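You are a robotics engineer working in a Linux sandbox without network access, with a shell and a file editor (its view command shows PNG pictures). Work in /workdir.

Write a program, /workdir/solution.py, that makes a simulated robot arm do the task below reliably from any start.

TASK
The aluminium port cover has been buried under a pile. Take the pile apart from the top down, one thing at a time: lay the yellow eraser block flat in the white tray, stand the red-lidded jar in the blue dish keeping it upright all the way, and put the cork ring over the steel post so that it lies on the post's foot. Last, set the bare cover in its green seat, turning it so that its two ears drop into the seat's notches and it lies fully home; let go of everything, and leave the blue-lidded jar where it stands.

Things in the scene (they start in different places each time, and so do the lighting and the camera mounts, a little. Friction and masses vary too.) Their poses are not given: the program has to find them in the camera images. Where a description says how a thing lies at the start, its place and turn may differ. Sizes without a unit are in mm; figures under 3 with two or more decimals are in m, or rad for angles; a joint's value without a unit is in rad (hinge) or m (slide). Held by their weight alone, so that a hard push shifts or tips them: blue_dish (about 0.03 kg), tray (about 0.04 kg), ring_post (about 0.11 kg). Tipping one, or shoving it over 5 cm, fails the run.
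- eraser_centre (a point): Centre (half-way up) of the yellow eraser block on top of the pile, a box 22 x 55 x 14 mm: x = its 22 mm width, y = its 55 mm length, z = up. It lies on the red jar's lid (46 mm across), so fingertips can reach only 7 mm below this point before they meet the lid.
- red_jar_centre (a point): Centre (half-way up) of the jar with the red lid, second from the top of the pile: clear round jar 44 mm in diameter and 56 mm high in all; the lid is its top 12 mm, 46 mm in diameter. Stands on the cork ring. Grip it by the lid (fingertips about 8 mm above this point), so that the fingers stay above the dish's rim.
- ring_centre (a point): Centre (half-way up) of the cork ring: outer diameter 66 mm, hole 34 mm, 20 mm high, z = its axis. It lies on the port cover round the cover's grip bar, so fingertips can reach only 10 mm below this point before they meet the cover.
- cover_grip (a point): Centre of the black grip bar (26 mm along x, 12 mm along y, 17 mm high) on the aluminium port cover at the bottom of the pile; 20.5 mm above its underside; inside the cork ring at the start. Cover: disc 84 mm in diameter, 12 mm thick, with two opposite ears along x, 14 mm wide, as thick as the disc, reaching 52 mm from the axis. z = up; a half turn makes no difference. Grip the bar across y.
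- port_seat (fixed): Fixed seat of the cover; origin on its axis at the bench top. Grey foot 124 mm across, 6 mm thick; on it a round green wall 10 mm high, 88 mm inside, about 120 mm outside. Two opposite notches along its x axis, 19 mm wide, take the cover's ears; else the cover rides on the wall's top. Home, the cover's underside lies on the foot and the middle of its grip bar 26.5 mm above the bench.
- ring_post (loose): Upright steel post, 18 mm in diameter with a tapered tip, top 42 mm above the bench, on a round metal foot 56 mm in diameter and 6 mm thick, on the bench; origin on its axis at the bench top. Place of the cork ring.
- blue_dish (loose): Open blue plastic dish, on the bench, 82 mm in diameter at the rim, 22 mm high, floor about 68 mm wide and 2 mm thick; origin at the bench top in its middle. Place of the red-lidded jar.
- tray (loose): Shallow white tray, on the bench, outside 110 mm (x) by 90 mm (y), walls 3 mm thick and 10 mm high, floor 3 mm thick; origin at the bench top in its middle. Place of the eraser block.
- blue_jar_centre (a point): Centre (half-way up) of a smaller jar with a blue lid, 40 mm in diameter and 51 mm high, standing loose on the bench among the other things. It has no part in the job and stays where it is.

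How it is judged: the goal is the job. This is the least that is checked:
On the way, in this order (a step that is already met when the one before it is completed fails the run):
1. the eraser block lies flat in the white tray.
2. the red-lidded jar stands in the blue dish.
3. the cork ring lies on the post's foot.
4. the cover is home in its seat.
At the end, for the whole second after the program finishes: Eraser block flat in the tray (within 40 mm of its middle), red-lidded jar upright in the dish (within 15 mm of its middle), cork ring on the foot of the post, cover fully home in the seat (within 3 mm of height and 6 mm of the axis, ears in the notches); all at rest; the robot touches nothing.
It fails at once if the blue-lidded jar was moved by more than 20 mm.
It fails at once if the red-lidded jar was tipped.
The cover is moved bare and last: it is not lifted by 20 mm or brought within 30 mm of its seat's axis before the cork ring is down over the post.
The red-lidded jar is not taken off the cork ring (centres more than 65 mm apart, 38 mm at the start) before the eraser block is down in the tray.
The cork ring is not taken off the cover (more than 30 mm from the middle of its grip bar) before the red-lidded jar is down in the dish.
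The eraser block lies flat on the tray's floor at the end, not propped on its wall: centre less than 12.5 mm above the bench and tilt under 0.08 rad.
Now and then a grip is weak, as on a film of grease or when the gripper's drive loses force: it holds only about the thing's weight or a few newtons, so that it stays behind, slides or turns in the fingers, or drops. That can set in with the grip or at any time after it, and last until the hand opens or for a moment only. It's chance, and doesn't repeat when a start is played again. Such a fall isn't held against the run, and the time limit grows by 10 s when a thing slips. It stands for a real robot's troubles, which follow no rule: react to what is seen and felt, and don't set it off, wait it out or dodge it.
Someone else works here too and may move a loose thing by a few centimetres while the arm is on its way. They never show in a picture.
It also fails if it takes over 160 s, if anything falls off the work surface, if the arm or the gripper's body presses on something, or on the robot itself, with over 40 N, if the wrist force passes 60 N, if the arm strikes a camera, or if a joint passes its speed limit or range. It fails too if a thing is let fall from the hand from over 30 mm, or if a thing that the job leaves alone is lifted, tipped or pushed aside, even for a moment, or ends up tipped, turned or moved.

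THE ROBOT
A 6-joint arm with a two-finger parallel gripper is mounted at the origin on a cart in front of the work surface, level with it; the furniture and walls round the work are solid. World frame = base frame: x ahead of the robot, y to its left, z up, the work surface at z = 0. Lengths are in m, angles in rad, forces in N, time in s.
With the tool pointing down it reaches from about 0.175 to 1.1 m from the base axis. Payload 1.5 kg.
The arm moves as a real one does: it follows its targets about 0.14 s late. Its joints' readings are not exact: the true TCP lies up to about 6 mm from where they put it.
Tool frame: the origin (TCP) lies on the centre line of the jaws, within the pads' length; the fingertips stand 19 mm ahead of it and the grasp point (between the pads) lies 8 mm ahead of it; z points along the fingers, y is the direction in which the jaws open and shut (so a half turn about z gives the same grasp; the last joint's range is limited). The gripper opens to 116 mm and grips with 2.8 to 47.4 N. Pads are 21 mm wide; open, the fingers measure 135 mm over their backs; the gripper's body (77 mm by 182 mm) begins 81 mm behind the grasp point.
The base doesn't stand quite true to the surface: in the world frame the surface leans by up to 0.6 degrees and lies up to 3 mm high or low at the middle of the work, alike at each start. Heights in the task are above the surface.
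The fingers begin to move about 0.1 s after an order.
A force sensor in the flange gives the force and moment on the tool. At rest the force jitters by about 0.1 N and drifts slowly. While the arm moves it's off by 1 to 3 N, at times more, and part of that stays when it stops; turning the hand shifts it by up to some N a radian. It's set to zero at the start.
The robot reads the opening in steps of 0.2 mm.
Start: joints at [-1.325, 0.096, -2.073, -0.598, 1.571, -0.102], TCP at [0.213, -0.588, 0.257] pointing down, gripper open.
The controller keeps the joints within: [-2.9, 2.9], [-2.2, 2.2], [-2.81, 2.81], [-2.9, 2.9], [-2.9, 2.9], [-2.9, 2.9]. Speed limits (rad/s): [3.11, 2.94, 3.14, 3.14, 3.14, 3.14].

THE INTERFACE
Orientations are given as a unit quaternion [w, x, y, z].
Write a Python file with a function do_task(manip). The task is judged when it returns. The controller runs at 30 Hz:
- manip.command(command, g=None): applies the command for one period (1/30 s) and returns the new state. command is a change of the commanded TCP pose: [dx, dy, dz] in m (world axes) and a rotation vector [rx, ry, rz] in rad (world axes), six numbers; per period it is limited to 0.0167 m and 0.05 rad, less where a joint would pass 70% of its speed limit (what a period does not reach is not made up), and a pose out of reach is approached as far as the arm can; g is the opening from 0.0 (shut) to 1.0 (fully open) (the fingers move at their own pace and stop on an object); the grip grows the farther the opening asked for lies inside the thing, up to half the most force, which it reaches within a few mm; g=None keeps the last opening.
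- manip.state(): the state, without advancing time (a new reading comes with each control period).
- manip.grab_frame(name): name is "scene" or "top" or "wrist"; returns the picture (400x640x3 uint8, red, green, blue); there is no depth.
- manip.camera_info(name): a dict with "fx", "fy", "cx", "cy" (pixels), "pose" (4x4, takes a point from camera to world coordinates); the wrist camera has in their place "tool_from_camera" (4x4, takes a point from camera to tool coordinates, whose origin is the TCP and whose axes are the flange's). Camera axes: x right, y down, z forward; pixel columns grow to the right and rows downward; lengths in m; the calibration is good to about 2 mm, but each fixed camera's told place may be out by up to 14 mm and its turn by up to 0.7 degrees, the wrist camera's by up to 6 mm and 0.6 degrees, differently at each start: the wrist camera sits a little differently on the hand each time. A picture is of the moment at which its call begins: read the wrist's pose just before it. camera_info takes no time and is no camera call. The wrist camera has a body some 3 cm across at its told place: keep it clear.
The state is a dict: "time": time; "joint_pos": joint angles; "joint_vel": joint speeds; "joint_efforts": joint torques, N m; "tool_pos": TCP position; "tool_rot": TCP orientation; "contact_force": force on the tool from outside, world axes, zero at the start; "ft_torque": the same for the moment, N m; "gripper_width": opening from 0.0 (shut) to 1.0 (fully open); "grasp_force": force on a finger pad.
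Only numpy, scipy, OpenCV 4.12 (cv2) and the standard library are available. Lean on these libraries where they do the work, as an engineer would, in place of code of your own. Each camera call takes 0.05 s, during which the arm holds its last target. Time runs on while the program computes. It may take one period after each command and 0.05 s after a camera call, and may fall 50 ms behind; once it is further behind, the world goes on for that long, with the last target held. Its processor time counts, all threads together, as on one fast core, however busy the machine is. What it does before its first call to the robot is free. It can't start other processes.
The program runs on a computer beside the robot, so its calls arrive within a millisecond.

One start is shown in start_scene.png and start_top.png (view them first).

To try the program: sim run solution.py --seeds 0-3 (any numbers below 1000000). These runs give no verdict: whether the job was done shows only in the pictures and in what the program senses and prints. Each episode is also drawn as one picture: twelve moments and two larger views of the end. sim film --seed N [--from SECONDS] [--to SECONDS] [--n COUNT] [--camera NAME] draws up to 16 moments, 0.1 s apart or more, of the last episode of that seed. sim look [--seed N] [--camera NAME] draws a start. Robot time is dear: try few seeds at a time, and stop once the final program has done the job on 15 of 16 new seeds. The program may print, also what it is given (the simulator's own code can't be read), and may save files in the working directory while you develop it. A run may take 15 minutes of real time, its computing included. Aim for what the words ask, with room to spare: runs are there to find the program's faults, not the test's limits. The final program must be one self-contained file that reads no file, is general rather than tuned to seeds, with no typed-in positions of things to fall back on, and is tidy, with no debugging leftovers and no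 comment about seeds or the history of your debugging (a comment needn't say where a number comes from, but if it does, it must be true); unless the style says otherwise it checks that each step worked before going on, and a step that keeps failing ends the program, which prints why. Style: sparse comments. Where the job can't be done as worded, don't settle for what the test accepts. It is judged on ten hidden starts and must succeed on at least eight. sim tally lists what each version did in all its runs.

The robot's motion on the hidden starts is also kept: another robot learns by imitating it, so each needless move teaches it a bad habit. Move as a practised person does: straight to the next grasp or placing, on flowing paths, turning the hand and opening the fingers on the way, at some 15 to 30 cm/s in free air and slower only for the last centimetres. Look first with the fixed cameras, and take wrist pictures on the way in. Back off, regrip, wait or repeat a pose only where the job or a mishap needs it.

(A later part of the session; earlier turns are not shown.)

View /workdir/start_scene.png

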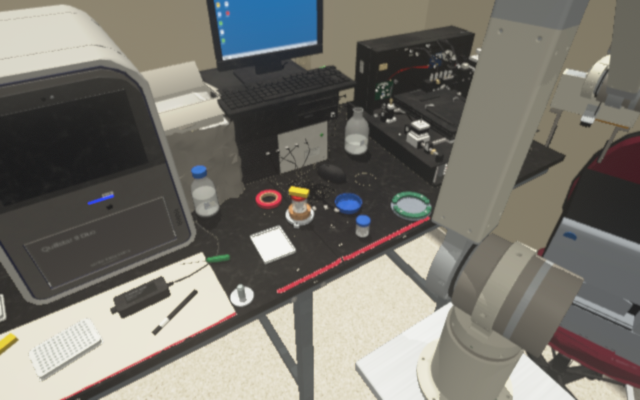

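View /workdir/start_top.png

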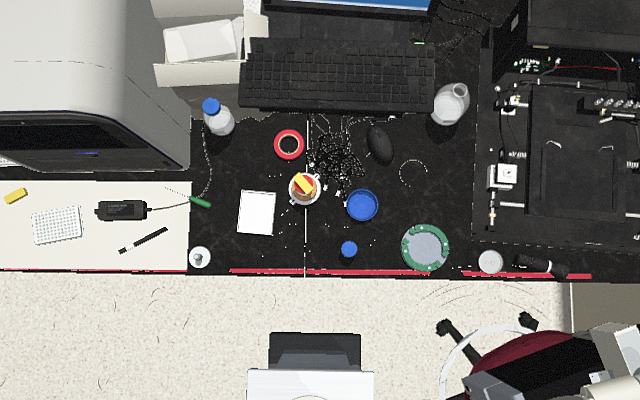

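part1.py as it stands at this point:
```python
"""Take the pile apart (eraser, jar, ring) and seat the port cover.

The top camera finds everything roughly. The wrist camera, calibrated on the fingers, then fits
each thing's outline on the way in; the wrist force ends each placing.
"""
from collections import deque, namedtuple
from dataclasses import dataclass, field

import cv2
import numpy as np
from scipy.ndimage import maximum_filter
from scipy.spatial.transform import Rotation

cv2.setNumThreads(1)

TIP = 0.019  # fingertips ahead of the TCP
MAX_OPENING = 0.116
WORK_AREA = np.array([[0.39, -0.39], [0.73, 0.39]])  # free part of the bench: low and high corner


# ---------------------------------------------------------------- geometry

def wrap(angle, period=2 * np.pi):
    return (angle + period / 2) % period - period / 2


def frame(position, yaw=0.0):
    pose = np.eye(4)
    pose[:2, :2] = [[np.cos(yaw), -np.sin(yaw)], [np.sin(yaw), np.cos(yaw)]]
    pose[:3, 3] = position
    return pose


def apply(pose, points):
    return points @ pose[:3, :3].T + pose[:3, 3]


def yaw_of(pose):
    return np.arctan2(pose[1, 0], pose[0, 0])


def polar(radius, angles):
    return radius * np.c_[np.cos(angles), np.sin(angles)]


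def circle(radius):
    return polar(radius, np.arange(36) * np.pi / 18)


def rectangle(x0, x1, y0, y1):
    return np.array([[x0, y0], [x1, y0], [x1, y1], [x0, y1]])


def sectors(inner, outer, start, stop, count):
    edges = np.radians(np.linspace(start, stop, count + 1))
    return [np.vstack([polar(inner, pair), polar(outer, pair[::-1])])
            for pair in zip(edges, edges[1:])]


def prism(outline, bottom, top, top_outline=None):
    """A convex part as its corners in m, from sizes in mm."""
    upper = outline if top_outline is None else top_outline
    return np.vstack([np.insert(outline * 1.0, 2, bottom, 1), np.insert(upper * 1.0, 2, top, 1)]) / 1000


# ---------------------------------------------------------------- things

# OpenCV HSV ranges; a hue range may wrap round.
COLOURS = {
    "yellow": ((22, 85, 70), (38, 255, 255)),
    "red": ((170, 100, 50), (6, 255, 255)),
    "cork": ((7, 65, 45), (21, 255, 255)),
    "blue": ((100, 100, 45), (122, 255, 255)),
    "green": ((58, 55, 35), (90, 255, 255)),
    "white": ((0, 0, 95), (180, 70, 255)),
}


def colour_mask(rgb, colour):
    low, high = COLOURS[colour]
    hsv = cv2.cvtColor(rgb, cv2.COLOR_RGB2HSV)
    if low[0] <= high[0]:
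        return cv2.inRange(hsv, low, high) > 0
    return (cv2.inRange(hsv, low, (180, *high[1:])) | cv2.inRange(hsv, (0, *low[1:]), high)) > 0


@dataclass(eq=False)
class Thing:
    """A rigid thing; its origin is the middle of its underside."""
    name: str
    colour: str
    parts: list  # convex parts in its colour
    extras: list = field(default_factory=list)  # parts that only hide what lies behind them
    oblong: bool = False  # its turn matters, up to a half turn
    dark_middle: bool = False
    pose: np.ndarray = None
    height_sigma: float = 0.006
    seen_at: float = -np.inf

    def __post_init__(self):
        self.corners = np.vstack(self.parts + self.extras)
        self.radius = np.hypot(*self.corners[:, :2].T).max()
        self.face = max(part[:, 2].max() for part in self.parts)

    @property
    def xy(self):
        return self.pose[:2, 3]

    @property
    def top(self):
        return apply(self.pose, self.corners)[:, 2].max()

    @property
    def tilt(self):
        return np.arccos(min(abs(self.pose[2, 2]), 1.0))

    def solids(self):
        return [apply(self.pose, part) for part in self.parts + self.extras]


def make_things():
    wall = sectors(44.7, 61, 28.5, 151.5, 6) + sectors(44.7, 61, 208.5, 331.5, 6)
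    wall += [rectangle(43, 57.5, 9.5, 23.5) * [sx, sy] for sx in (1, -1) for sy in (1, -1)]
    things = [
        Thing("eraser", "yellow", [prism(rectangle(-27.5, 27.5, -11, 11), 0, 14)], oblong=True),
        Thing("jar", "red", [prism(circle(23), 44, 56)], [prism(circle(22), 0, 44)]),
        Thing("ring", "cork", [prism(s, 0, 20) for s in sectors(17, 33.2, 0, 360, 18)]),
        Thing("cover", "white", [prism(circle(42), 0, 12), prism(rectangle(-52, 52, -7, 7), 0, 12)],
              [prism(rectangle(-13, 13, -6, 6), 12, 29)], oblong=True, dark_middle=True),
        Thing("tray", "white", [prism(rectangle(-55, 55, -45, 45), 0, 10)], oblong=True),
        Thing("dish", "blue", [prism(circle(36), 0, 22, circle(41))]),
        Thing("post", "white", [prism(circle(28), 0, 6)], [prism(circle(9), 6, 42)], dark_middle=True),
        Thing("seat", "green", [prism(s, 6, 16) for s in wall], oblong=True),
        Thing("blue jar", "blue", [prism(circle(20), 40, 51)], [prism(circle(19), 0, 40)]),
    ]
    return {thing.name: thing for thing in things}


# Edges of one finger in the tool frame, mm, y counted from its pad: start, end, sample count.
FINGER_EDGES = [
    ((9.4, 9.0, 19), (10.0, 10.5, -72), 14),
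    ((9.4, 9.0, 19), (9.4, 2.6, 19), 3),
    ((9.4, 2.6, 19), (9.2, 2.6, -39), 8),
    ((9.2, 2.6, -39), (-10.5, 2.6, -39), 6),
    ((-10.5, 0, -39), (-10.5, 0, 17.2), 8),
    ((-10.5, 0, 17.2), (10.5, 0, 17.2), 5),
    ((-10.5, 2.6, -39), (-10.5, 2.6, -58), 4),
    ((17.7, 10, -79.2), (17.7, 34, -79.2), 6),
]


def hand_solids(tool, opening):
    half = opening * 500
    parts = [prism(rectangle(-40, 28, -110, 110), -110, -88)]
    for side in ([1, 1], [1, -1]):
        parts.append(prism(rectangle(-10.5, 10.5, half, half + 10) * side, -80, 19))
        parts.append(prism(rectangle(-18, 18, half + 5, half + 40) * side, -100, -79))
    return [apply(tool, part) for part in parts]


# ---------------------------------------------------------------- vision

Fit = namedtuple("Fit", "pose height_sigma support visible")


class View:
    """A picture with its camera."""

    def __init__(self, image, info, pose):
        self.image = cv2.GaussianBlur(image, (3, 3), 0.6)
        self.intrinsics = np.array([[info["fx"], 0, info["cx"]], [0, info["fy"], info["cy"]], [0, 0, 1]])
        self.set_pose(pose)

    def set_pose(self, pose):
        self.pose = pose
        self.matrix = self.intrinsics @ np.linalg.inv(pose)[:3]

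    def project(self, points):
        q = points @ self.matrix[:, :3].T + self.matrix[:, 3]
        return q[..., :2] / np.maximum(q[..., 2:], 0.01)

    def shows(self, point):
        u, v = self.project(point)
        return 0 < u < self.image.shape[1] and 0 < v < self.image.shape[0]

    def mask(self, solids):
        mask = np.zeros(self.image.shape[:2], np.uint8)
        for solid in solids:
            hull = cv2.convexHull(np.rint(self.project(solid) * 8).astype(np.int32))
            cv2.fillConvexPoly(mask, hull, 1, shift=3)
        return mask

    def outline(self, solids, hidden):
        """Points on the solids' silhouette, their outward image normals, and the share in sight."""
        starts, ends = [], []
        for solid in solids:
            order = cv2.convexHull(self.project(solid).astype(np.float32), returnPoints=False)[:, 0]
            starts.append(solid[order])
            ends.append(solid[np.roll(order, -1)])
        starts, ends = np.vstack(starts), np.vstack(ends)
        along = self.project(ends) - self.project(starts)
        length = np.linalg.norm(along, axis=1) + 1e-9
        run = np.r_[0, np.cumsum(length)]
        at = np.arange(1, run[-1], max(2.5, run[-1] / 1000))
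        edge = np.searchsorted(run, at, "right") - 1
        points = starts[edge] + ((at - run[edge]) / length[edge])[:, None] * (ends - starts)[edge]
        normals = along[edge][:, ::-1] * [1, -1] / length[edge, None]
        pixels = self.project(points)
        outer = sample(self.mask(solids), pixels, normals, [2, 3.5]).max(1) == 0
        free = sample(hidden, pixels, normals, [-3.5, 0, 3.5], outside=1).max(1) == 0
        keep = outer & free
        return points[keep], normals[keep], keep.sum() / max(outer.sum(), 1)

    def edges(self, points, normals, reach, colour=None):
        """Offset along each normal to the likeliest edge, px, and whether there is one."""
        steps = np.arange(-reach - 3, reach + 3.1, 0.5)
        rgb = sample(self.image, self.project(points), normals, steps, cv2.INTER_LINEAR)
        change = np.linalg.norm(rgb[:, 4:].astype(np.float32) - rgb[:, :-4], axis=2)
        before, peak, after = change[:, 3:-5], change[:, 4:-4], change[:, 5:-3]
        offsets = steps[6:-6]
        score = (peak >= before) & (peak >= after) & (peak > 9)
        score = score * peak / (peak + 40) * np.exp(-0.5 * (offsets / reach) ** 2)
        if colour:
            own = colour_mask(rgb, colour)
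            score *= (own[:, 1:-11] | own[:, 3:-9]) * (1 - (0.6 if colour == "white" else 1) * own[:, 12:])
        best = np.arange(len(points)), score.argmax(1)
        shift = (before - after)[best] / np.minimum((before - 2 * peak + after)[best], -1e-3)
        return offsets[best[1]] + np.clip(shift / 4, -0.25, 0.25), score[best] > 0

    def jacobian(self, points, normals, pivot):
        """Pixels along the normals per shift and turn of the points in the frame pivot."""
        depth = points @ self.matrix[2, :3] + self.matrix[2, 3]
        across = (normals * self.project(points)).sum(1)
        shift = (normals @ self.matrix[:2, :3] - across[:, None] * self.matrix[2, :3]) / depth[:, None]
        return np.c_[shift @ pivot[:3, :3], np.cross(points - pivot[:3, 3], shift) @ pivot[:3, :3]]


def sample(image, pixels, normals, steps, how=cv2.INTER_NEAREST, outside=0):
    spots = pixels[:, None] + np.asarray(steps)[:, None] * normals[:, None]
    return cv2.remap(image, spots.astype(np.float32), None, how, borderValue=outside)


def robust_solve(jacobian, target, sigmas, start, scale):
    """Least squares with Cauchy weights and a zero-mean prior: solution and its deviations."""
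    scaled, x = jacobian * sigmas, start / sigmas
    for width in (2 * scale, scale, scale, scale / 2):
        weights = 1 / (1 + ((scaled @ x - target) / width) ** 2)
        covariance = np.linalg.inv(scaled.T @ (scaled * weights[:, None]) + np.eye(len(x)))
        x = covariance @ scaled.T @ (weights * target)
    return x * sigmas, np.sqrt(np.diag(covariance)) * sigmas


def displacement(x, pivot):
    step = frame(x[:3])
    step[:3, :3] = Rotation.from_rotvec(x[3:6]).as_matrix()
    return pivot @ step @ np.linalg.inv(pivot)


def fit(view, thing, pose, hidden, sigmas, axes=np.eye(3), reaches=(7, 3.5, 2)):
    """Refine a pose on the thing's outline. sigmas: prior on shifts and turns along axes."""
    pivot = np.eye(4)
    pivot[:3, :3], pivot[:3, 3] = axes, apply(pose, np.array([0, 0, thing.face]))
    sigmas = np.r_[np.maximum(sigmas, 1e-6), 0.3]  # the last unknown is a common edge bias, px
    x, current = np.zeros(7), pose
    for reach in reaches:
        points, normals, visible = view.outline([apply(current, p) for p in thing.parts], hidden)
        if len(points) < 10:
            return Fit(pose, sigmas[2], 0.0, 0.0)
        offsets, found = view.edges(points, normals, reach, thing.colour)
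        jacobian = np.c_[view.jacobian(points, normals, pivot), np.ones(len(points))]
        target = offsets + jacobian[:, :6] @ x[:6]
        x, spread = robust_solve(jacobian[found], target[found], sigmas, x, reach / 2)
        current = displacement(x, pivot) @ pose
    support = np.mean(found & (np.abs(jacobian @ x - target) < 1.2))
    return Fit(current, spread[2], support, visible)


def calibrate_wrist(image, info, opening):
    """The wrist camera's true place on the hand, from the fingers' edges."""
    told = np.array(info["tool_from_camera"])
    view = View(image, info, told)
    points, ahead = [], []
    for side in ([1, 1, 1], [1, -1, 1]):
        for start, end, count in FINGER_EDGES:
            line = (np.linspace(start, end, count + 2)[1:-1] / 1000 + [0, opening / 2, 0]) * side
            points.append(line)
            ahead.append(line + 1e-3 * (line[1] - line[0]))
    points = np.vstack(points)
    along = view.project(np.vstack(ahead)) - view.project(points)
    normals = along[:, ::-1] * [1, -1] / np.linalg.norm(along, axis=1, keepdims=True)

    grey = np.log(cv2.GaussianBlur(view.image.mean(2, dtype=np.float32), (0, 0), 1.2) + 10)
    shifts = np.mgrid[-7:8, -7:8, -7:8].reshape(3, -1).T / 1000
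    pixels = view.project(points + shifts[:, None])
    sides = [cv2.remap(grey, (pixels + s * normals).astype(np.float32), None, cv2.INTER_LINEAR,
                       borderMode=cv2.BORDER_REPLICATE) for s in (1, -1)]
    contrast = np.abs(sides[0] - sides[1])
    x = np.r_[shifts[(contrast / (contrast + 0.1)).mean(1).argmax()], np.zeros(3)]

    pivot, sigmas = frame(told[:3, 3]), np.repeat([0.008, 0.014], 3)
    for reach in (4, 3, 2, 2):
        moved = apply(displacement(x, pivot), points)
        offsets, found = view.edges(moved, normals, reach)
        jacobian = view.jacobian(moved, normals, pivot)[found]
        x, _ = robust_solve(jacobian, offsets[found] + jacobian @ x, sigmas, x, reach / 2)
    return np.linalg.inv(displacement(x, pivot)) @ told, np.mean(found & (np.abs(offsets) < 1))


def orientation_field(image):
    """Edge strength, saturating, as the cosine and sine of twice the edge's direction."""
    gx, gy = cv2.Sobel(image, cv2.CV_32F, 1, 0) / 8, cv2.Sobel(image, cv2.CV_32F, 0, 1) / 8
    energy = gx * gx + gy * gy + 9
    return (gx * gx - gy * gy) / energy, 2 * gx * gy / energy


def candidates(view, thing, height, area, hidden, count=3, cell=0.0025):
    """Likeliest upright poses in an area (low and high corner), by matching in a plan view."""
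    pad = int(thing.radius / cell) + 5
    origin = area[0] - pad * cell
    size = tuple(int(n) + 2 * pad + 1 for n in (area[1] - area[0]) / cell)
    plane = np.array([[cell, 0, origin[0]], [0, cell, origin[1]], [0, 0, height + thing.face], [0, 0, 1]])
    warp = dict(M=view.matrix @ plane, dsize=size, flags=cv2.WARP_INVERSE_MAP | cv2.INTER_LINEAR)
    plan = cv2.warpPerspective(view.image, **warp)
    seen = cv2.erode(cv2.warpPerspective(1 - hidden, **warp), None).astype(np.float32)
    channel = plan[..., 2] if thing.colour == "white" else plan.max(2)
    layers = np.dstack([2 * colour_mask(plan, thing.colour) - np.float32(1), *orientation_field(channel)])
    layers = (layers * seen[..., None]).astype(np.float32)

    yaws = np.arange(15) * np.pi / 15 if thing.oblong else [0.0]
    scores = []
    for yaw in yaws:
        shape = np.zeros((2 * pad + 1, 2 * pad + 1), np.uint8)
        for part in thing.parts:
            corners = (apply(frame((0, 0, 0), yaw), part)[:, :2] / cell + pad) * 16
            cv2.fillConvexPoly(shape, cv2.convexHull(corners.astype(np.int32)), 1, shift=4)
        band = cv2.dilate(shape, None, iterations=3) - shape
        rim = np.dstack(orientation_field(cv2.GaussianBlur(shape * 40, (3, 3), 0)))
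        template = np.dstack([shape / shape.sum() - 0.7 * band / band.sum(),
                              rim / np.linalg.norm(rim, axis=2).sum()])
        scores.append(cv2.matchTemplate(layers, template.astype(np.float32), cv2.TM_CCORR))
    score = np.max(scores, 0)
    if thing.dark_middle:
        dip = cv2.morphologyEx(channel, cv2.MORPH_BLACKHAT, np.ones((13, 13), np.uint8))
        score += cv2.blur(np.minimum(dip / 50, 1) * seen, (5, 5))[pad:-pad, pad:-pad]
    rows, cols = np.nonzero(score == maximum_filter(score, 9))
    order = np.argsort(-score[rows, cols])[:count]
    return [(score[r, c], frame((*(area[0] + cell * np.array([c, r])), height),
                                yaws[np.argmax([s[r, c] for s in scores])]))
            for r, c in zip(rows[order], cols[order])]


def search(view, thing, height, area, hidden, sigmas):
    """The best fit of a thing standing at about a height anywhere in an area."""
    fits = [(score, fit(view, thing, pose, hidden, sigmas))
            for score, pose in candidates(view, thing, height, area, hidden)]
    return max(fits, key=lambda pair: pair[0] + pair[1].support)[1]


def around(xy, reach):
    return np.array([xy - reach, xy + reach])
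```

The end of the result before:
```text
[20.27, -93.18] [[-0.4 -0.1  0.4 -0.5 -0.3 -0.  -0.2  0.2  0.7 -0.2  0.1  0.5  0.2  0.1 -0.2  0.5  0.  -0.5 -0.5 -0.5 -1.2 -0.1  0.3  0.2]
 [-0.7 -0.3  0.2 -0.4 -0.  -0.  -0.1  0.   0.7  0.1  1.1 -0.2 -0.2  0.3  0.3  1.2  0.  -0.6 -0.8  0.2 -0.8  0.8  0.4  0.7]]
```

```bash
cd /workdir; python3 - <<'E'
s=open('part1.py').read()
s=s.replace("""    ((17.7, 10, -79.2), (17.7, 34, -79.2), 6),
""","""    ((17.7, 10, -79.2), (17.7, 34, -79.2), 6),
    ((20.3, -58, -93.2), (20.3, 5, -93.2), 8),
""").replace("# Edges of one finger in","# Edges of one half of the open hand in").replace("FINGER_EDGES","HAND_EDGES").replace("prism(rectangle(-40, 28, -110, 110), -110, -88)","prism(rectangle(-40, 21, -110, 110), -110, -93)")
open('part1.py','w').write(s)
E
python3 t1.py | cut -c1-200
```

View /workdir/m0.png

```text
0 [ 3.3 -2.1  1.2] [-7.1  3.1  5.4] [ 3.3 -2.5  1.3 -9.   2.2  4.2] 0.86 0.13
1 [2.4 4.2 0.4] [-2.7  2.3  3.6] [ 2.4  4.1  0.4 -3.6  2.3  3.2] 0.87 0.036
2 [ 4.8  0.1 -1.1] [ 5.6  0.5 -2.5] [ 4.8 -0.2 -1.2  3.5  0.7 -2.8] 0.9 0.033
3 [-0.2 -0.3  1.9] [-4.   2.4  1.9] [-0.3 -0.4  2.  -4.3  2.6  1. ] 0.82 0.031
4 [-1.3  0.5 -5.3] [-2.   4.2  7. ] [-1.3  0.4 -5.2 -2.8  3.9  7.1] 0.85 0.033
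5 [-3.7 -1.4 -3. ] [ 0.6 -0.1 -4. ] [-2.6  1.3 -6.   2.2 -3.1 15.6] 0.88 0.032
6 [ 0.1 -1.4  3.7] [-2.2  4.1  5. ] [ 0.2 -1.3  3.8 -1.4  3.3  4.6] 0.87 0.032
7 [-0.2  2.7  0.5] [1.5 6.6 7.4] [-0.3  2.4  0.6  0.   7.5  6.5] 0.88 0.032
8 [1.6 2.9 0.7] [ 5.5  2.7 -3. ] [1.6 3.3 0.  4.2 3.2 1.6] 0.89 0.033
9 [ 1.1 -1.7  1.6] [ 1.7 -5.5  2. ] [ 1.2 -1.7  1.8  2.5 -7.1  0.8] 0.81 0.03
10 [ 3.9  4.  -3.3] [-4.1  0.4  4.8] [ 3.9  3.7 -3.1 -4.5 -0.7  3.4] 0.86 0.031
11 [ 4.8 -0.1 -2.5] [8.6 2.4 0.9] [ 4.8 -0.1 -2.5  8.1  2.9  1.3] 0.93 0.029
12 [-1.7  0.   3.2] [-4.6  1.8 -1.7] [-1.8  0.2  3.2 -3.8  2.4 -1.5] 0.84 0.03
13 [ 1.2 -2.   2.6] [ 5.  -5.1  0.5] [ 1.4 -1.9  2.8  6.  -6.7 -0.1] 0.84 0.03
14 [ 3.1 -1.1  0.7] [-2.3 -0.1  2.5] [ 3.  -1.2  0.7 -2.4  0.1  1.9] 0.81 0.03
15 [-1.6  5.3  2.7] [-3.7  9.3  0. ] [-1.5  5.4  2.8 -3.   8.7  0.4] 0.85 0.029
16 [3.1 1.8 2.6] [ 3.6  3.3 -0.6] [ 3.1  1.4  2.8  1.8  2.4 -2. ] 0.81 0.03
17 [-3.1  1.5  3.4] [ 4.2  0.2 -4.6] [-1.9  4.1  0.9  5.1 -3.5 14.6] 0.86 0.03
18 [ 3.8 -0.5  3.7] [ 1.2  0.6 -2.1] [ 3.8 -0.6  3.8  1.2  0.2 -3. ] 0.85 0.031
19 [2.7 2.9 0.1] [ 0.2 -6.8 -6.4] [ 2.7  5.1 -3.5  0.6 -2.8  9.2] 0.82 0.03
20 [-0.5  0.3  1.5] [-1.2  5.3  5.3] [-0.6  0.4  1.5 -1.3  6.2  5.5] 0.83 0.031
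21 [-1.3  1.1  1.2] [ 5.1 -1.3  3.5] [-1.4  1.   1.2  4.7 -0.9  3. ] 0.84 0.03
22 [ 3.1  0.5 -2.1] [ 2.2 -4.   7.7] [ 3.   0.1 -2.   1.  -3.7  5.8] 0.9 0.033
23 [ 1.1 -0.2  4.1] [ 1.9  5.7 -2.4] [ 1.1 -0.1  4.2  2.8  4.9 -2.6] 0.87 0.032
0 era 0.89(1.9/0.2) jar 0.00(1.0/0.0) rin 0.94(0.9/0.0) cov 1.00(1.5/0.0) sea 0.92(2.0/0.2) dis 1.00(2.3/0.5) tra 1.00(2.4/1.4) pos 1.00(3.2/1.4) blu 0.95(2.2/0.5) 0.83
1 era 0.96(2.0/0.3) jar 0.00(0.9/0.0) rin 1.00(0.9/0.0) cov 1.00(1.4/0.0) sea 0.98(1.7/0.1) dis 1.00(2.4/0.4) tra 1.00(2.1/1.4) pos 1.00(3.5/1.4) blu 1.00(2.3/0.4) 0.82
2 era 1.00(1.8/0.3) jar 0.00(0.7/0.0) rin 0.93(0.9/0.0) cov 1.00(1.5/0.0) sea 0.82(1.9/0.1) dis 1.00(2.4/0.5) tra 1.00(2.3/1.3) pos 1.00(3.3/1.5) blu 1.00(2.3/0.6) 0.83
3 era 1.00(1.8/0.3) jar 0.00(0.9/0.0) rin 0.88(0.9/0.0) cov 1.00(1.5/0.0) sea 0.94(1.8/0.2) dis 1.00(2.4/0.5) tra 0.85(1.6/1.3) pos 1.00(2.8/1.3) blu 0.90(2.3/0.6) 0.82
4 era 0.96(1.9/0.3) jar 0.00(0.9/0.0) rin 1.00(0.9/0.0) cov 1.00(1.3/0.0) sea 0.89(2.0/0.2) dis 1.00(2.3/0.5) tra 0.98(2.0/1.3) pos 1.00(3.3/1.3) blu 1.00(2.1/0.5) 0.8
5 era 1.00(1.8/0.3) jar 0.00(0.8/0.0) rin 0.82(0.8/0.0) cov 1.00(1.4/0.0) sea 0.90(1.8/0.2) dis 1.00(2.4/0.4) tra 1.00(2.3/1.3) pos 1.00(3.3/1.3) blu 1.00(2.3/0.6) 0.78
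6 era 0.96(1.8/0.3) jar 0.00(0.8/0.0) rin 0.95(0.8/0.0) cov 1.00(1.4/0.0) sea 0.93(1.7/0.1) dis 1.00(2.4/0.4) tra 0.97(2.3/1.4) pos 1.00(3.3/1.3) blu 0.95(2.1/0.6) 0.8
7 era 0.88(1.8/0.4) jar 0.00(0.9/0.0) rin 0.86(1.0/0.0) cov 1.00(1.5/0.0) sea 0.92(1.8/0.3) dis 1.00(2.3/0.4) tra 1.00(2.4/1.3) pos 1.00(3.4/1.5) blu 1.00(2.4/0.5) 0.81
8 era 1.00(1.8/0.3) jar 0.00(0.9/0.0) rin 1.00(0.9/0.0) cov 1.00(1.4/0.0) sea 0.92(1.7/0.2) dis 1.00(2.4/0.5) tra 1.00(2.2/1.3) pos 1.00(3.3/1.3) blu 0.81(2.3/0.6) 0.84
9 era 1.00(1.9/0.2) jar 0.00(0.8/0.0) rin 1.00(0.9/0.0) cov 1.00(1.4/0.0) sea 0.84(1.9/0.2) dis 1.00(2.3/0.5) tra 1.00(2.1/1.4) pos 1.00(3.3/1.4) blu 0.86(2.4/0.6) 0.83
10 era 1.00(1.8/0.3) jar 0.00(0.9/0.0) rin 1.00(0.9/0.0) cov 1.00(1.3/0.0) sea 0.91(1.7/0.1) dis 1.00(2.2/0.5) tra 0.97(2.1/1.3) pos 1.00(2.2/2.2) blu 1.00(2.3/0.5) 0.83
11 era 1.00(1.9/0.2) jar 0.00(0.8/0.0) rin 0.92(1.0/0.0) cov 1.00(1.4/0.0) sea 0.88(1.9/0.2) dis 0.95(1.8/0.5) tra 1.00(2.4/1.4) pos 0.93(2.8/1.3) blu 1.00(2.5/0.5) 0.8
12 era 0.96(1.8/0.3) jar 0.00(1.0/0.0) rin 0.94(0.9/0.0) cov 1.00(1.5/0.0) sea 0.89(1.7/0.2) dis 1.00(2.3/0.5) tra 0.95(2.0/1.3) pos 1.00(3.3/1.4) blu 1.00(2.3/0.6) 0.82
13 era 0.89(1.7/0.2) jar 0.00(0.9/0.0) rin 1.00(0.9/0.0) cov 1.00(1.4/0.0) sea 0.93(1.9/0.3) dis 1.00(2.4/0.4) tra 1.00(2.3/1.3) pos 0.75(1.9/1.3) blu 1.00(2.5/0.5) 0.83
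14 era 1.00(1.9/0.2) jar 0.00(1.0/0.0) rin 0.95(0.9/0.0) cov 1.00(1.3/0.0) sea 0.91(1.9/0.2) dis 1.00(2.4/0.5) tra 0.95(2.2/1.4) pos 1.00(3.2/1.3) blu 0.95(2.3/0.6) 0.85
15 era 0.96(1.7/0.2) jar 0.00(0.7/0.6) rin 0.00(0.9/0.0) cov 1.00(1.6/0.0) sea 0.92(1.8/0.1) dis 1.00(2.4/0.5) tra 0.98(1.8/1.3) pos 1.00(3.3/1.3) blu 1.00(2.5/0.5) 0.84
16 era 0.96(1.7/0.2) jar 0.00(1.0/0.0) rin 1.00(0.9/0.0) cov 1.00(1.5/0.0) sea 0.91(1.8/0.4) dis 1.00(2.4/0.5) tra 1.00(2.4/1.3) pos 1.00(3.3/1.4) blu 0.90(2.3/0.6) 0.84
17 era 0.96(1.9/0.1) jar 0.00(0.8/0.0) rin 1.00(0.9/0.0) cov 1.00(1.5/0.0) sea 0.88(1.8/0.1) dis 1.00(2.3/0.5) tra 0.97(1.9/1.3) pos 1.00(3.4/1.3) blu 1.00(2.3/0.5) 0.84
18 era 0.88(1.8/0.2) jar 0.00(0.8/0.0) rin 0.95(0.9/0.0) cov 0.95(1.3/0.0) sea 0.90(1.8/0.2) dis 1.00(2.3/0.4) tra 1.00(2.4/1.3) pos 1.00(3.3/1.4) blu 0.95(1.9/0.6) 0.84
19 era 1.00(1.8/0.3) jar 0.00(0.9/0.0) rin 0.94(0.8/0.0) cov 0.85(1.2/0.0) sea 0.90(1.8/0.1) dis 1.00(2.3/0.5) tra 0.97(2.1/1.4) pos 0.96(3.3/1.3) blu 1.00(2.3/0.6) 0.88
20 era 0.96(1.9/0.3) jar 0.00(0.9/0.0) rin 0.91(0.8/0.0) cov 1.00(1.3/0.0) sea 0.89(1.9/0.4) dis 0.98(2.3/0.5) tra 1.00(2.1/1.3) pos 1.00(3.1/1.4) blu 0.86(2.2/0.5) 0.87
21 era 0.89(1.8/0.3) jar 0.00(0.8/0.0) rin 1.00(0.9/0.0) cov 1.00(1.5/0.0) sea 0.90(1.6/0.2) dis 0.98(1.5/0.4) tra 1.00(2.1/1.3) pos 0.93(3.2/1.8) blu 1.00(2.4/0.6) 0.88
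22 era 0.93(1.8/0.2) jar 0.91(0.9/0.0) rin 0.96(1.0/0.0) cov 1.00(1.3/0.0) sea 0.97(1.8/0.2) dis 1.00(2.3/0.5) tra 1.00(2.4/1.4) pos 1.00(3.3/1.4) blu 0.90(2.3/0.6) 0.89
23 era 0.93(1.9/0.3) jar 0.00(0.8/0.0) rin 1.00(0.8/0.0) cov 1.00(1.3/0.0) sea 0.86(1.9/0.2) dis 0.95(2.3/0.4) tra 0.85(2.0/1.3) pos 1.00(3.2/2.5) blu 0.90(2.3/0.6) 0.91
24 era 0.96(1.7/0.2) jar 0.00(0.9/0.0) rin 0.90(0.9/0.0) cov 1.00(1.4/0.0) sea 0.91(1.8/0.2) dis 1.00(2.2/0.5) tra 0.98(2.3/1.3) pos 1.00(3.3/1.3) blu 1.00(2.4/0.5) 0.9
25 era 0.88(1.8/0.3) jar 0.00(0.8/0.0) rin 1.00(0.9/0.0) cov 1.00(1.5/0.0) sea 0.87(1.6/0.2) dis 1.00(2.2/0.5) tra 1.00(2.3/1.4) pos 1.00(3.3/1.8) blu 0.95(2.2/0.5) 0.88
26 era 1.00(1.8/0.3) jar 0.00(0.8/0.0) rin 0.00(0.8/0.0) cov 1.00(1.5/0.0) sea 0.92(2.0/0.1) dis 1.00(2.4/0.5) tra 1.00(2.5/1.4) pos 1.00(3.2/1.3) blu 1.00(2.2/0.6) 0.88
27 era 0.96(1.9/0.3) jar 0.00(0.9/0.0) rin 1.00(0.8/0.0) cov 1.00(1.4/0.0) sea 0.87(1.8/0.2) dis 1.00(2.4/0.5) tra 0.98(2.2/1.4) pos 1.00(3.3/2.5) blu 1.00(2.3/0.6) 0.91
28 era 1.00(2.0/0.3) jar 0.00(0.8/0.0) rin 0.94(0.8/0.0) cov 0.95(1.3/0.0) sea 0.93(1.8/0.2) dis 1.00(2.3/0.5) tra 0.92(2.0/1.4) pos 1.00(3.4/1.4) blu 1.00(2.4/0.5) 0.88
29 era 0.85(1.8/0.2) jar 0.00(0.9/0.0) rin 0.94(0.9/0.0) cov 1.00(1.6/0.0) sea 0.90(1.7/0.2) dis 0.98(2.3/0.5) tra 1.00(2.3/1.3) pos 1.00(3.2/1.3) blu 1.00(2.4/0.6) 0.85
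30 era 0.92(1.7/0.2) jar 0.00(0.8/0.0) rin 1.00(0.8/0.0) cov 1.00(1.5/0.0) sea 0.81(2.1/0.1) dis 0.97(2.3/0.4) tra 1.00(2.1/1.4) pos 1.00(3.2/1.3) blu 1.00(2.3/0.6) 0.84
31 era 0.96(1.6/0.3) jar 0.00(0.9/0.0) rin 0.94(0.9/0.0) cov 1.00(1.6/0.0) sea 0.85(1.9/0.2) dis 1.00(2.3/0.5) tra 1.00(2.1/1.4) pos 1.00(3.4/1.3) blu 0.90(2.3/0.6) 0.84
32 era 0.96(1.8/0.3) jar 0.00(0.9/0.0) rin 0.94(0.9/0.0) cov 1.00(1.4/0.0) sea 0.97(1.8/0.2) dis 1.00(2.3/0.5) tra 0.98(2.4/1.3) pos 1.00(3.3/1.3) blu 0.95(2.4/0.6) 0.81
33 era 0.96(1.8/0.2) jar 0.00(0.9/0.0) rin 1.00(0.9/0.0) cov 1.00(1.3/0.0) sea 0.82(1.8/0.2) dis 1.00(2.4/0.5) tra 1.00(2.3/1.4) pos 1.00(3.4/1.3) blu 1.00(2.4/0.6) 0.81
34 era 0.96(1.8/0.2) jar 0.00(0.8/0.0) rin 0.95(0.9/0.0) cov 1.00(1.5/0.0) sea 0.93(1.6/0.1) dis 1.00(2.4/0.4) tra 0.98(2.1/1.3) pos 1.00(3.4/1.3) blu 1.00(1.7/0.5) 0.81
35 era 0.89(1.9/0.2) jar 0.00(0.9/0.0) rin 1.00(0.8/0.0) cov 1.00(1.4/0.0) sea 0.90(1.7/0.2) dis 0.98(2.4/0.5) tra 1.00(2.2/1.3) pos 1.00(3.4/1.3) blu 1.00(2.3/0.5) 0.83
36 era 0.92(1.7/0.2) jar 0.00(0.8/0.0) rin 0.00(0.9/0.0) cov 0.95(1.4/0.0) sea 0.95(1.9/0.1) dis 1.00(2.3/0.5) tra 1.00(2.4/1.4) pos 1.00(3.4/1.3) blu 1.00(2.2/0.6) 0.82
37 era 0.96(1.8/0.2) jar 0.00(0.9/0.0) rin 0.94(0.9/0.0) cov 1.00(1.5/0.0) sea 0.92(1.9/0.2) dis 1.00(2.1/0.5) tra 0.98(2.4/1.3) pos 1.00(3.3/1.4) blu 1.00(2.3/0.5) 0.83
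38 era 1.00(1.9/0.2) jar 0.00(0.9/0.0) rin 1.00(0.9/0.0) cov 1.00(1.2/0.0) sea 0.93(1.9/0.1) dis 0.98(2.4/0.5) tra 1.00(2.3/1.3) pos 1.00(2.4/1.3) blu 1.00(2.4/0.5) 0.82
39 era 0.96(2.0/0.2) jar 0.00(0.9/0.0) rin 0.95(0.9/0.0) cov 1.00(1.5/0.0) sea 0.94(1.8/0.2) dis 1.00(2.4/0.5) tra 0.98(2.3/1.4) pos 1.00(3.4/1.4) blu 1.00(2.4/0.5) 0.83
```

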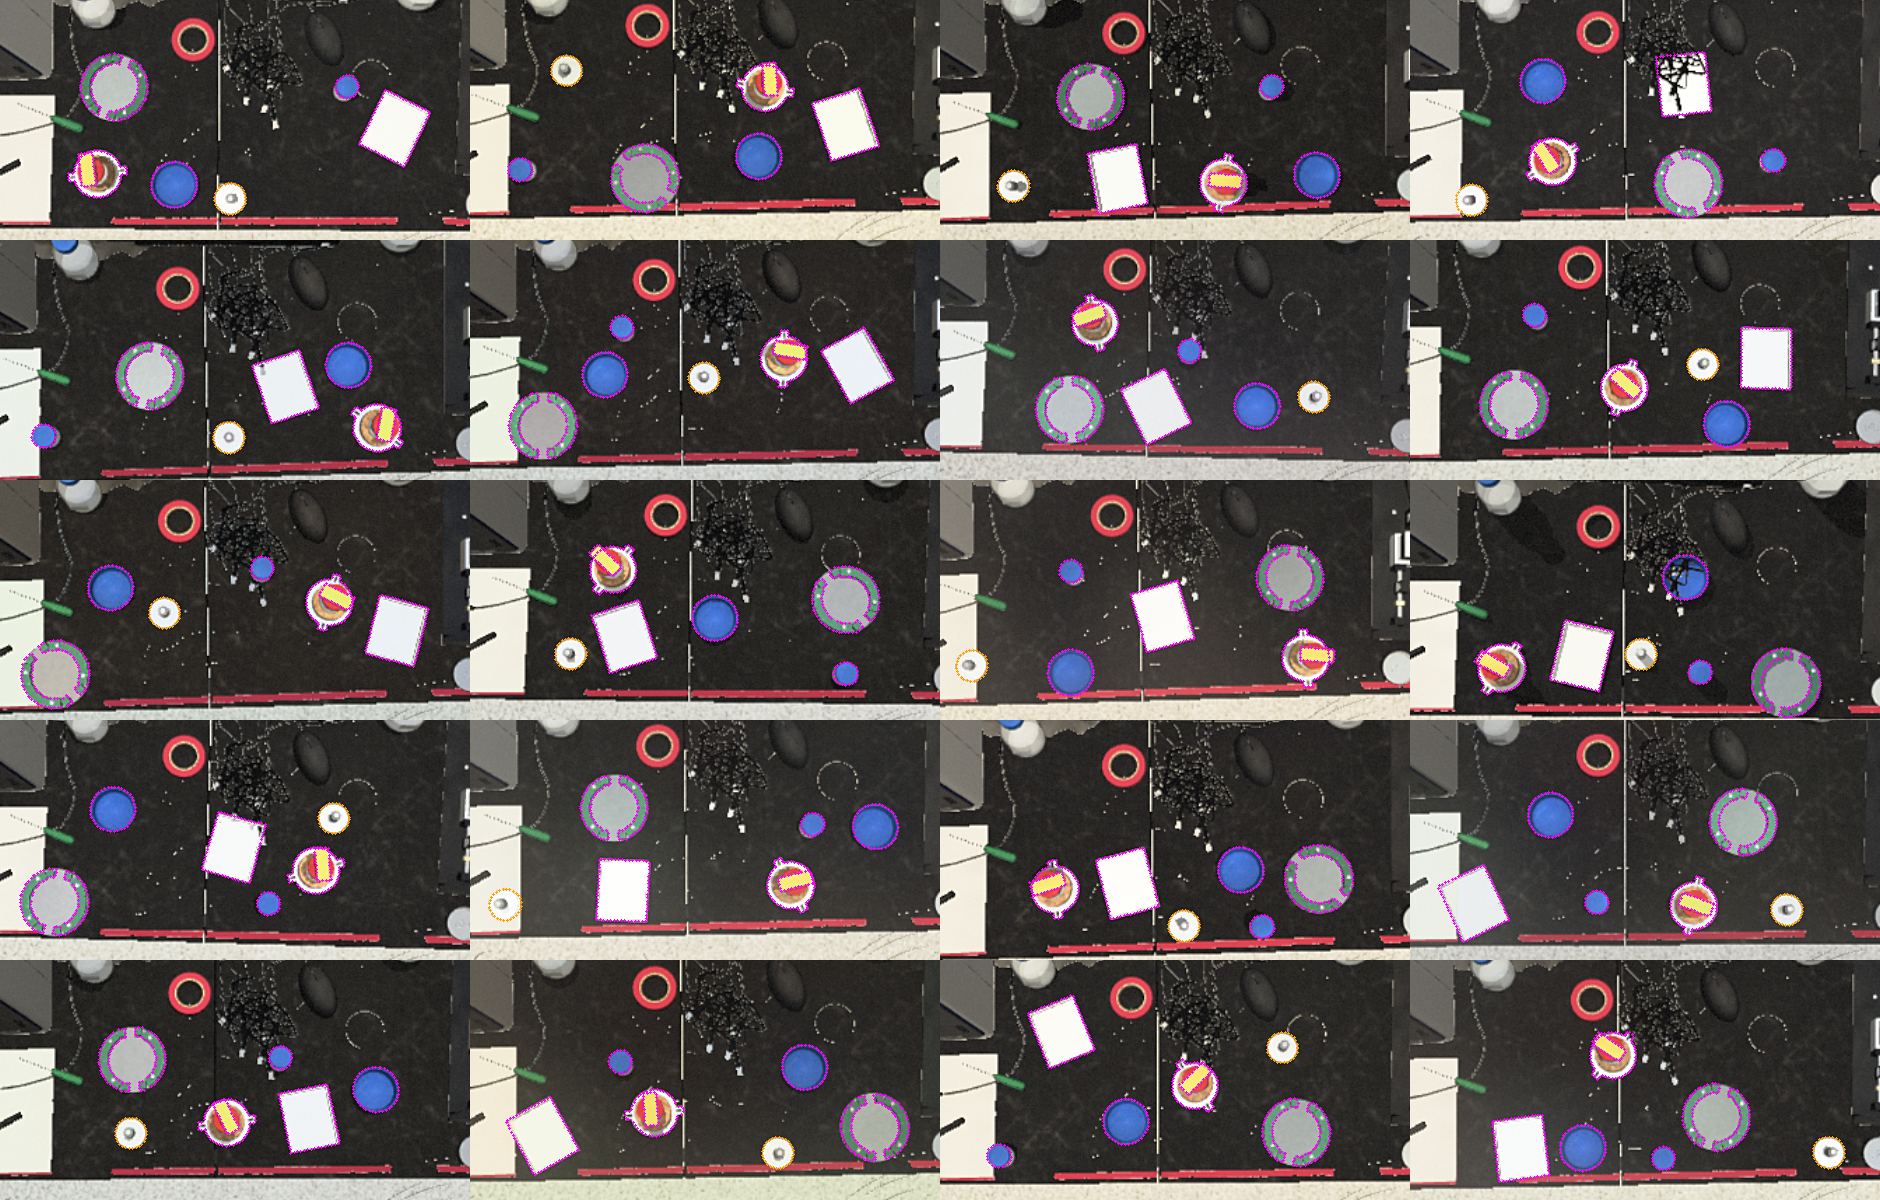

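```bash
cd /workdir; cat > t2.py <<'E'
import pickle,time
from part1 import *
np.set_printoptions(precision=1,suppress=True,linewidth=200)
D=pickle.load(open('d/s0.pk','rb'));wi=D['wrist'][1];T,_=calibrate_wrist(D['wrist'][0],wi,.116)
log,F,_=pickle.load(open('d/e0.pk','rb'))
ti=D['top'][1];v=View(D['top'][0],ti,ti['pose']);th=make_things();done=[]
for n,h in [('eraser',.088),('jar',.032),('ring',.012),('cover',0),('seat',0),('dish',0),('tray',0),('post',0),('blue jar',0)]:
    t=th[n];area=around(th['eraser'].xy,.015) if n in('jar','ring','cover') else WORK_AREA
    t.pose=search(v,t,h,area,v.mask([s for d in done for s in d.solids()]),[.01,.01,0,0,0,.3*t.oblong]).pose;done.append(t);t.h=h;print(n,t.pose[:3,3]*1000)
R={n:[] for n in th};O=[]
for j,(tag,s,im,_) in enumerate(F[:17]):
    W=frame(s['tool_pos']);W[:3,:3]=Rotation.from_quat(s['tool_rot'],scalar_first=True).as_matrix();v=View(im,wi,W@T)
    b=cv2.resize(im[:,:,::-1],None,fx=2,fy=2)
    for n,t in th.items():
        if not v.shows(t.pose[:3,3]+[0,0,t.face]):continue
        hid=v.mask(hand_solids(W,s['gripper_width']*.116)+[p for o in th.values() for p in o.solids() if p[:,2].max()>t.pose[2,3]+t.face+.002])
        t0=time.process_time();f=search(v,t,t.h,around(t.xy,.06 if n not in('jar','ring','cover') else .012),hid,[.01,.01,.02,0,0,.3*t.oblong]);t1=time.process_time()
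        f=fit(v,t,f.pose,hid,[.01,.01,.02,0,0,.3*t.oblong]);t2=time.process_time()
        if f.support>.6:t.pose=f.pose
        R[n].append((j,(f.pose[:3,3]-[0,0,t.h])*1000,round(np.degrees(wrap(yaw_of(f.pose),np.pi)),1),round(f.height_sigma*1000,1),round(f.support,2),round(f.visible,2),int((t1-t0)*1000),int((t2-t1)*1000)))
        for p in v.project(v.outline([apply(f.pose,p) for p in t.parts],hid)[0]): cv2.circle(b,tuple(map(int,np.rint(p*2+.5))),1,(255,0,255),-1)
    O.append(b)
for n in R:
    print(n)
    for r in R[n]:print('  ',*r)
cv2.imwrite('m.png',np.vstack([O[11][:,:1280],O[7]]))
E
python3 t2.py
```

View /workdir/m.png

```text
eraser [492.6 244.2  88. ]
jar [487.6 239.2  32. ]
ring [489.7 238.1  12. ]
cover [490.5 242.    0. ]
seat [649.6 213.4   0. ]
dish [469.9 101.5   0. ]
tray [ 572.9 -300.5    0. ]
post [445.2   1.1   0. ]
blue jar [ 642.4 -209.    -0. ]
eraser
   6 [483.5 240.4   2.6] 7.9 2.4 0.96 1.0 24 1
   7 [483.6 240.4   3.2] 7.9 1.7 0.89 1.0 24 1
   8 [483.8 240.1   3.2] 8.0 1.7 0.9 1.0 25 1
   9 [483.8 239.    2.2] 7.8 1.7 0.89 1.0 25 1
   10 [485.  239.6   4.6] 7.9 1.7 0.91 1.0 25 1
   11 [485.1 239.8   5. ] 7.8 1.7 0.91 1.0 25 1
   12 [484.5 241.8   3.7] 8.3 1.7 0.9 1.0 25 1
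   13 [482.6 242.7   1.4] 8.3 2.2 0.93 0.78 23 1
   15 [498.5 252.5   3.8] -81.8 12.6 0.24 0.5 23 1
jar
   4 [483.6 239.    3.6] -0.0 4.2 0.86 0.49 2 1
   5 [483.6 238.9   3.8] -0.0 4.1 0.86 0.49 2 1
   6 [482.9 238.    2.4] -0.0 3.0 1.0 0.6 2 1
   7 [483.  238.    2.7] -0.0 2.2 1.0 0.6 2 1
   8 [483.2 237.7   3. ] -0.0 2.2 0.96 0.57 2 1
   9 [482.9 236.5   1.7] 0.0 2.2 1.0 0.53 2 1
   10 [484.  235.6   0.7] -0.0 2.3 0.95 0.51 2 1
   11 [484.  235.6   0.8] -0.0 2.3 0.95 0.51 2 1
   12 [483.2 239.8   1.8] -0.0 2.8 1.0 0.42 2 1
   13 [484.7 238.6   6.2] 0.0 10.4 1.0 0.17 2 1
   14 [492.7 239.1   0. ] 0.0 20.0 0.0 0.21 2 1
   15 [490.2 236.6   0. ] 0.0 20.0 0.0 0.35 2 1
ring
   3 [483.5 240.1   2.7] 0.0 2.7 0.85 0.64 5 3
   4 [483.2 240.7   1.6] 0.0 2.5 0.9 0.62 4 3
   5 [483.3 240.2   2.5] 0.0 2.6 0.87 0.61 4 3
   6 [483.  238.8   0.8] -0.0 3.3 0.91 0.47 4 3
   7 [482.7 238.7   1.7] 0.0 2.6 0.99 0.48 4 3
   8 [482.8 238.4   2.7] -0.0 2.6 0.89 0.49 5 3
   9 [483.6 237.6   4.6] 0.0 2.8 0.94 0.47 4 3
   10 [483.8 237.1   3.6] 0.0 2.8 1.0 0.42 4 3
   11 [483.9 236.9   2.2] 0.0 2.7 1.0 0.45 4 3
   12 [483.6 240.6   0.8] 0.0 2.7 0.96 0.46 4 3
   13 [480.8 242.   -1.7] -0.0 3.7 0.85 0.39 4 3
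   14 [481.2 241.3   1.4] 0.0 4.4 0.9 0.32 4 3
   15 [480.3 241.6  -0.9] 0.0 3.3 0.88 0.37 4 3
   16 [483.3 241.    1.8] 0.0 1.7 0.85 0.32 5 3
cover
   3 [483.8 240.7   3.6] -81.9 2.4 0.85 0.63 17 1
   4 [484.1 239.4   5.3] -81.8 2.2 0.87 0.64 17 1
   5 [484.  239.6   5. ] -81.8 2.2 0.88 0.63 17 1
   6 [484.  239.5   6.5] -81.2 2.2 0.95 0.74 17 1
   7 [483.9 239.5   5.6] -81.6 1.7 0.92 0.73 17 1
   8 [483.6 239.1   5.3] -81.8 1.8 0.99 0.72 18 2
   9 [483.9 238.4   6.4] -81.7 1.9 0.96 0.69 17 1
   10 [484.4 238.2   6.7] -81.7 2.0 1.0 0.64 17 1
   11 [484.4 238.2   6.7] -81.7 1.9 1.0 0.65 17 2
   12 [484.9 240.    7. ] -81.5 1.8 1.0 0.65 17 1
   13 [481.9 242.1   0.5] -81.8 2.4 0.9 0.59 17 2
   14 [482.4 241.7   3.6] -65.3 3.4 1.0 0.33 16 1
   15 [480.8 242.4  -0.1] -81.5 2.3 0.97 0.45 17 1
   16 [484.1 239.8   5. ] -81.7 1.5 0.88 0.51 16 2
tray
   0 [ 570.2 -302.3    6.1] -26.9 1.9 1.0 1.0 32 2
   1 [ 570.3 -302.3    5.2] -26.9 1.9 1.0 1.0 30 2
   2 [ 570.5 -302.     4.8] -27.0 2.2 0.98 0.67 31 2
   3 [ 570.4 -302.7    3. ] -27.0 2.3 0.93 0.49 34 1
dish
   0 [464.1 101.5   1.1] -0.0 3.3 0.96 0.64 5 1
   1 [464.2 100.4   1.9] -0.0 3.1 0.92 0.73 5 1
   2 [464.9  97.7   4.9] -0.0 2.6 0.99 1.0 7 1
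   3 [465.9  96.6   7.9] 0.0 2.3 0.83 1.0 7 1
   4 [466.   97.1   8.2] -0.0 2.1 1.0 0.9 6 1
   5 [466.1  97.1   8.3] 0.0 2.1 1.0 0.9 7 1
   6 [465.4 100.1   6. ] 0.0 2.5 1.0 0.81 6 1
   7 [464.3  98.    2.8] -0.0 2.1 1.0 0.7 5 2
   8 [464.9  99.8   5.7] -0.0 2.0 1.0 0.78 6 1
   9 [464.7  98.7   4.8] 0.0 2.2 0.96 1.0 7 1
   10 [465.   99.1   6.6] -0.0 2.3 0.97 0.72 6 1
   11 [464.9  98.9   6.3] -0.0 2.3 0.97 0.72 6 1
   12 [465.9 100.5   6.3] 0.0 1.6 1.0 0.78 7 1
   13 [465.5  99.9   4.6] 0.0 1.8 0.94 1.0 8 1
   14 [464.8  99.9   4.5] -0.0 1.2 0.92 0.75 7 1
   15 [464.9  98.9   4.9] 0.0 1.6 0.97 1.0 7 1
   16 [465.5  97.3   6.6] -0.0 1.3 1.0 0.91 7 1
post
   0 [436.8   7.9  -7.3] -0.0 5.1 0.98 0.87 5 1
   1 [436.2   8.   -8.6] -0.0 5.1 1.0 0.86 5 1
   2 [436.4   4.6  -9.4] 0.0 6.6 1.0 0.5 6 1
   3 [439.6  -1.5   0.5] 0.0 4.0 1.0 0.88 6 1
   4 [440.3  -1.8   2.3] -0.0 3.8 0.98 0.91 6 1
   5 [440.4  -1.8   2.4] -0.0 3.7 1.0 0.9 6 1
   6 [436.8  -7.9  -5.7] -0.0 4.2 0.93 0.86 6 1
   7 [437.5  -6.4  -3.3] -0.0 3.3 0.9 0.88 8 1
   8 [437.4  -7.8  -4.1] -0.0 4.0 0.87 0.57 5 1
   9 [439.8  -1.1   4.2] -0.0 7.8 1.0 0.34 6 1
   13 [437.7  -2.3  -1.8] -0.0 2.7 0.99 0.78 6 1
   15 [436.8  -3.3  -1.5] 0.0 2.8 0.92 0.82 6 1
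   16 [440.2  -2.    1.8] -0.0 2.5 0.99 0.88 6 1
seat
   3 [644.6 214.8   1.4] -22.1 1.6 0.9 0.26 41 3
   6 [643.8 212.8   4.3] -21.6 0.8 0.88 0.48 41 3
   7 [643.7 213.    5. ] -21.6 0.7 0.85 0.4 41 3
   8 [643.7 213.    5.7] -21.7 0.6 0.9 0.45 40 3
   9 [643.8 212.7   6.1] -21.8 0.3 0.85 1.0 41 4
   10 [643.9 212.5   6.1] -21.7 0.4 0.84 1.0 42 4
   11 [644.  212.4   5.9] -21.8 0.4 0.86 1.0 42 4
   12 [644.2 213.8   7.3] -21.6 0.4 0.8 1.0 43 4
   13 [644.2 213.9   5.4] -21.6 0.4 0.85 0.96 43 3
   14 [643.9 213.9   5.9] -21.5 0.3 0.85 0.91 43 4
   15 [643.7 213.    6.2] -21.8 0.2 0.78 0.9 43 4
blue jar
   0 [ 639.8 -210.1    1. ] -0.0 4.1 0.94 1.0 5 1
   1 [ 639.7 -210.3    1.2] 0.0 4.0 0.97 1.0 5 1
```

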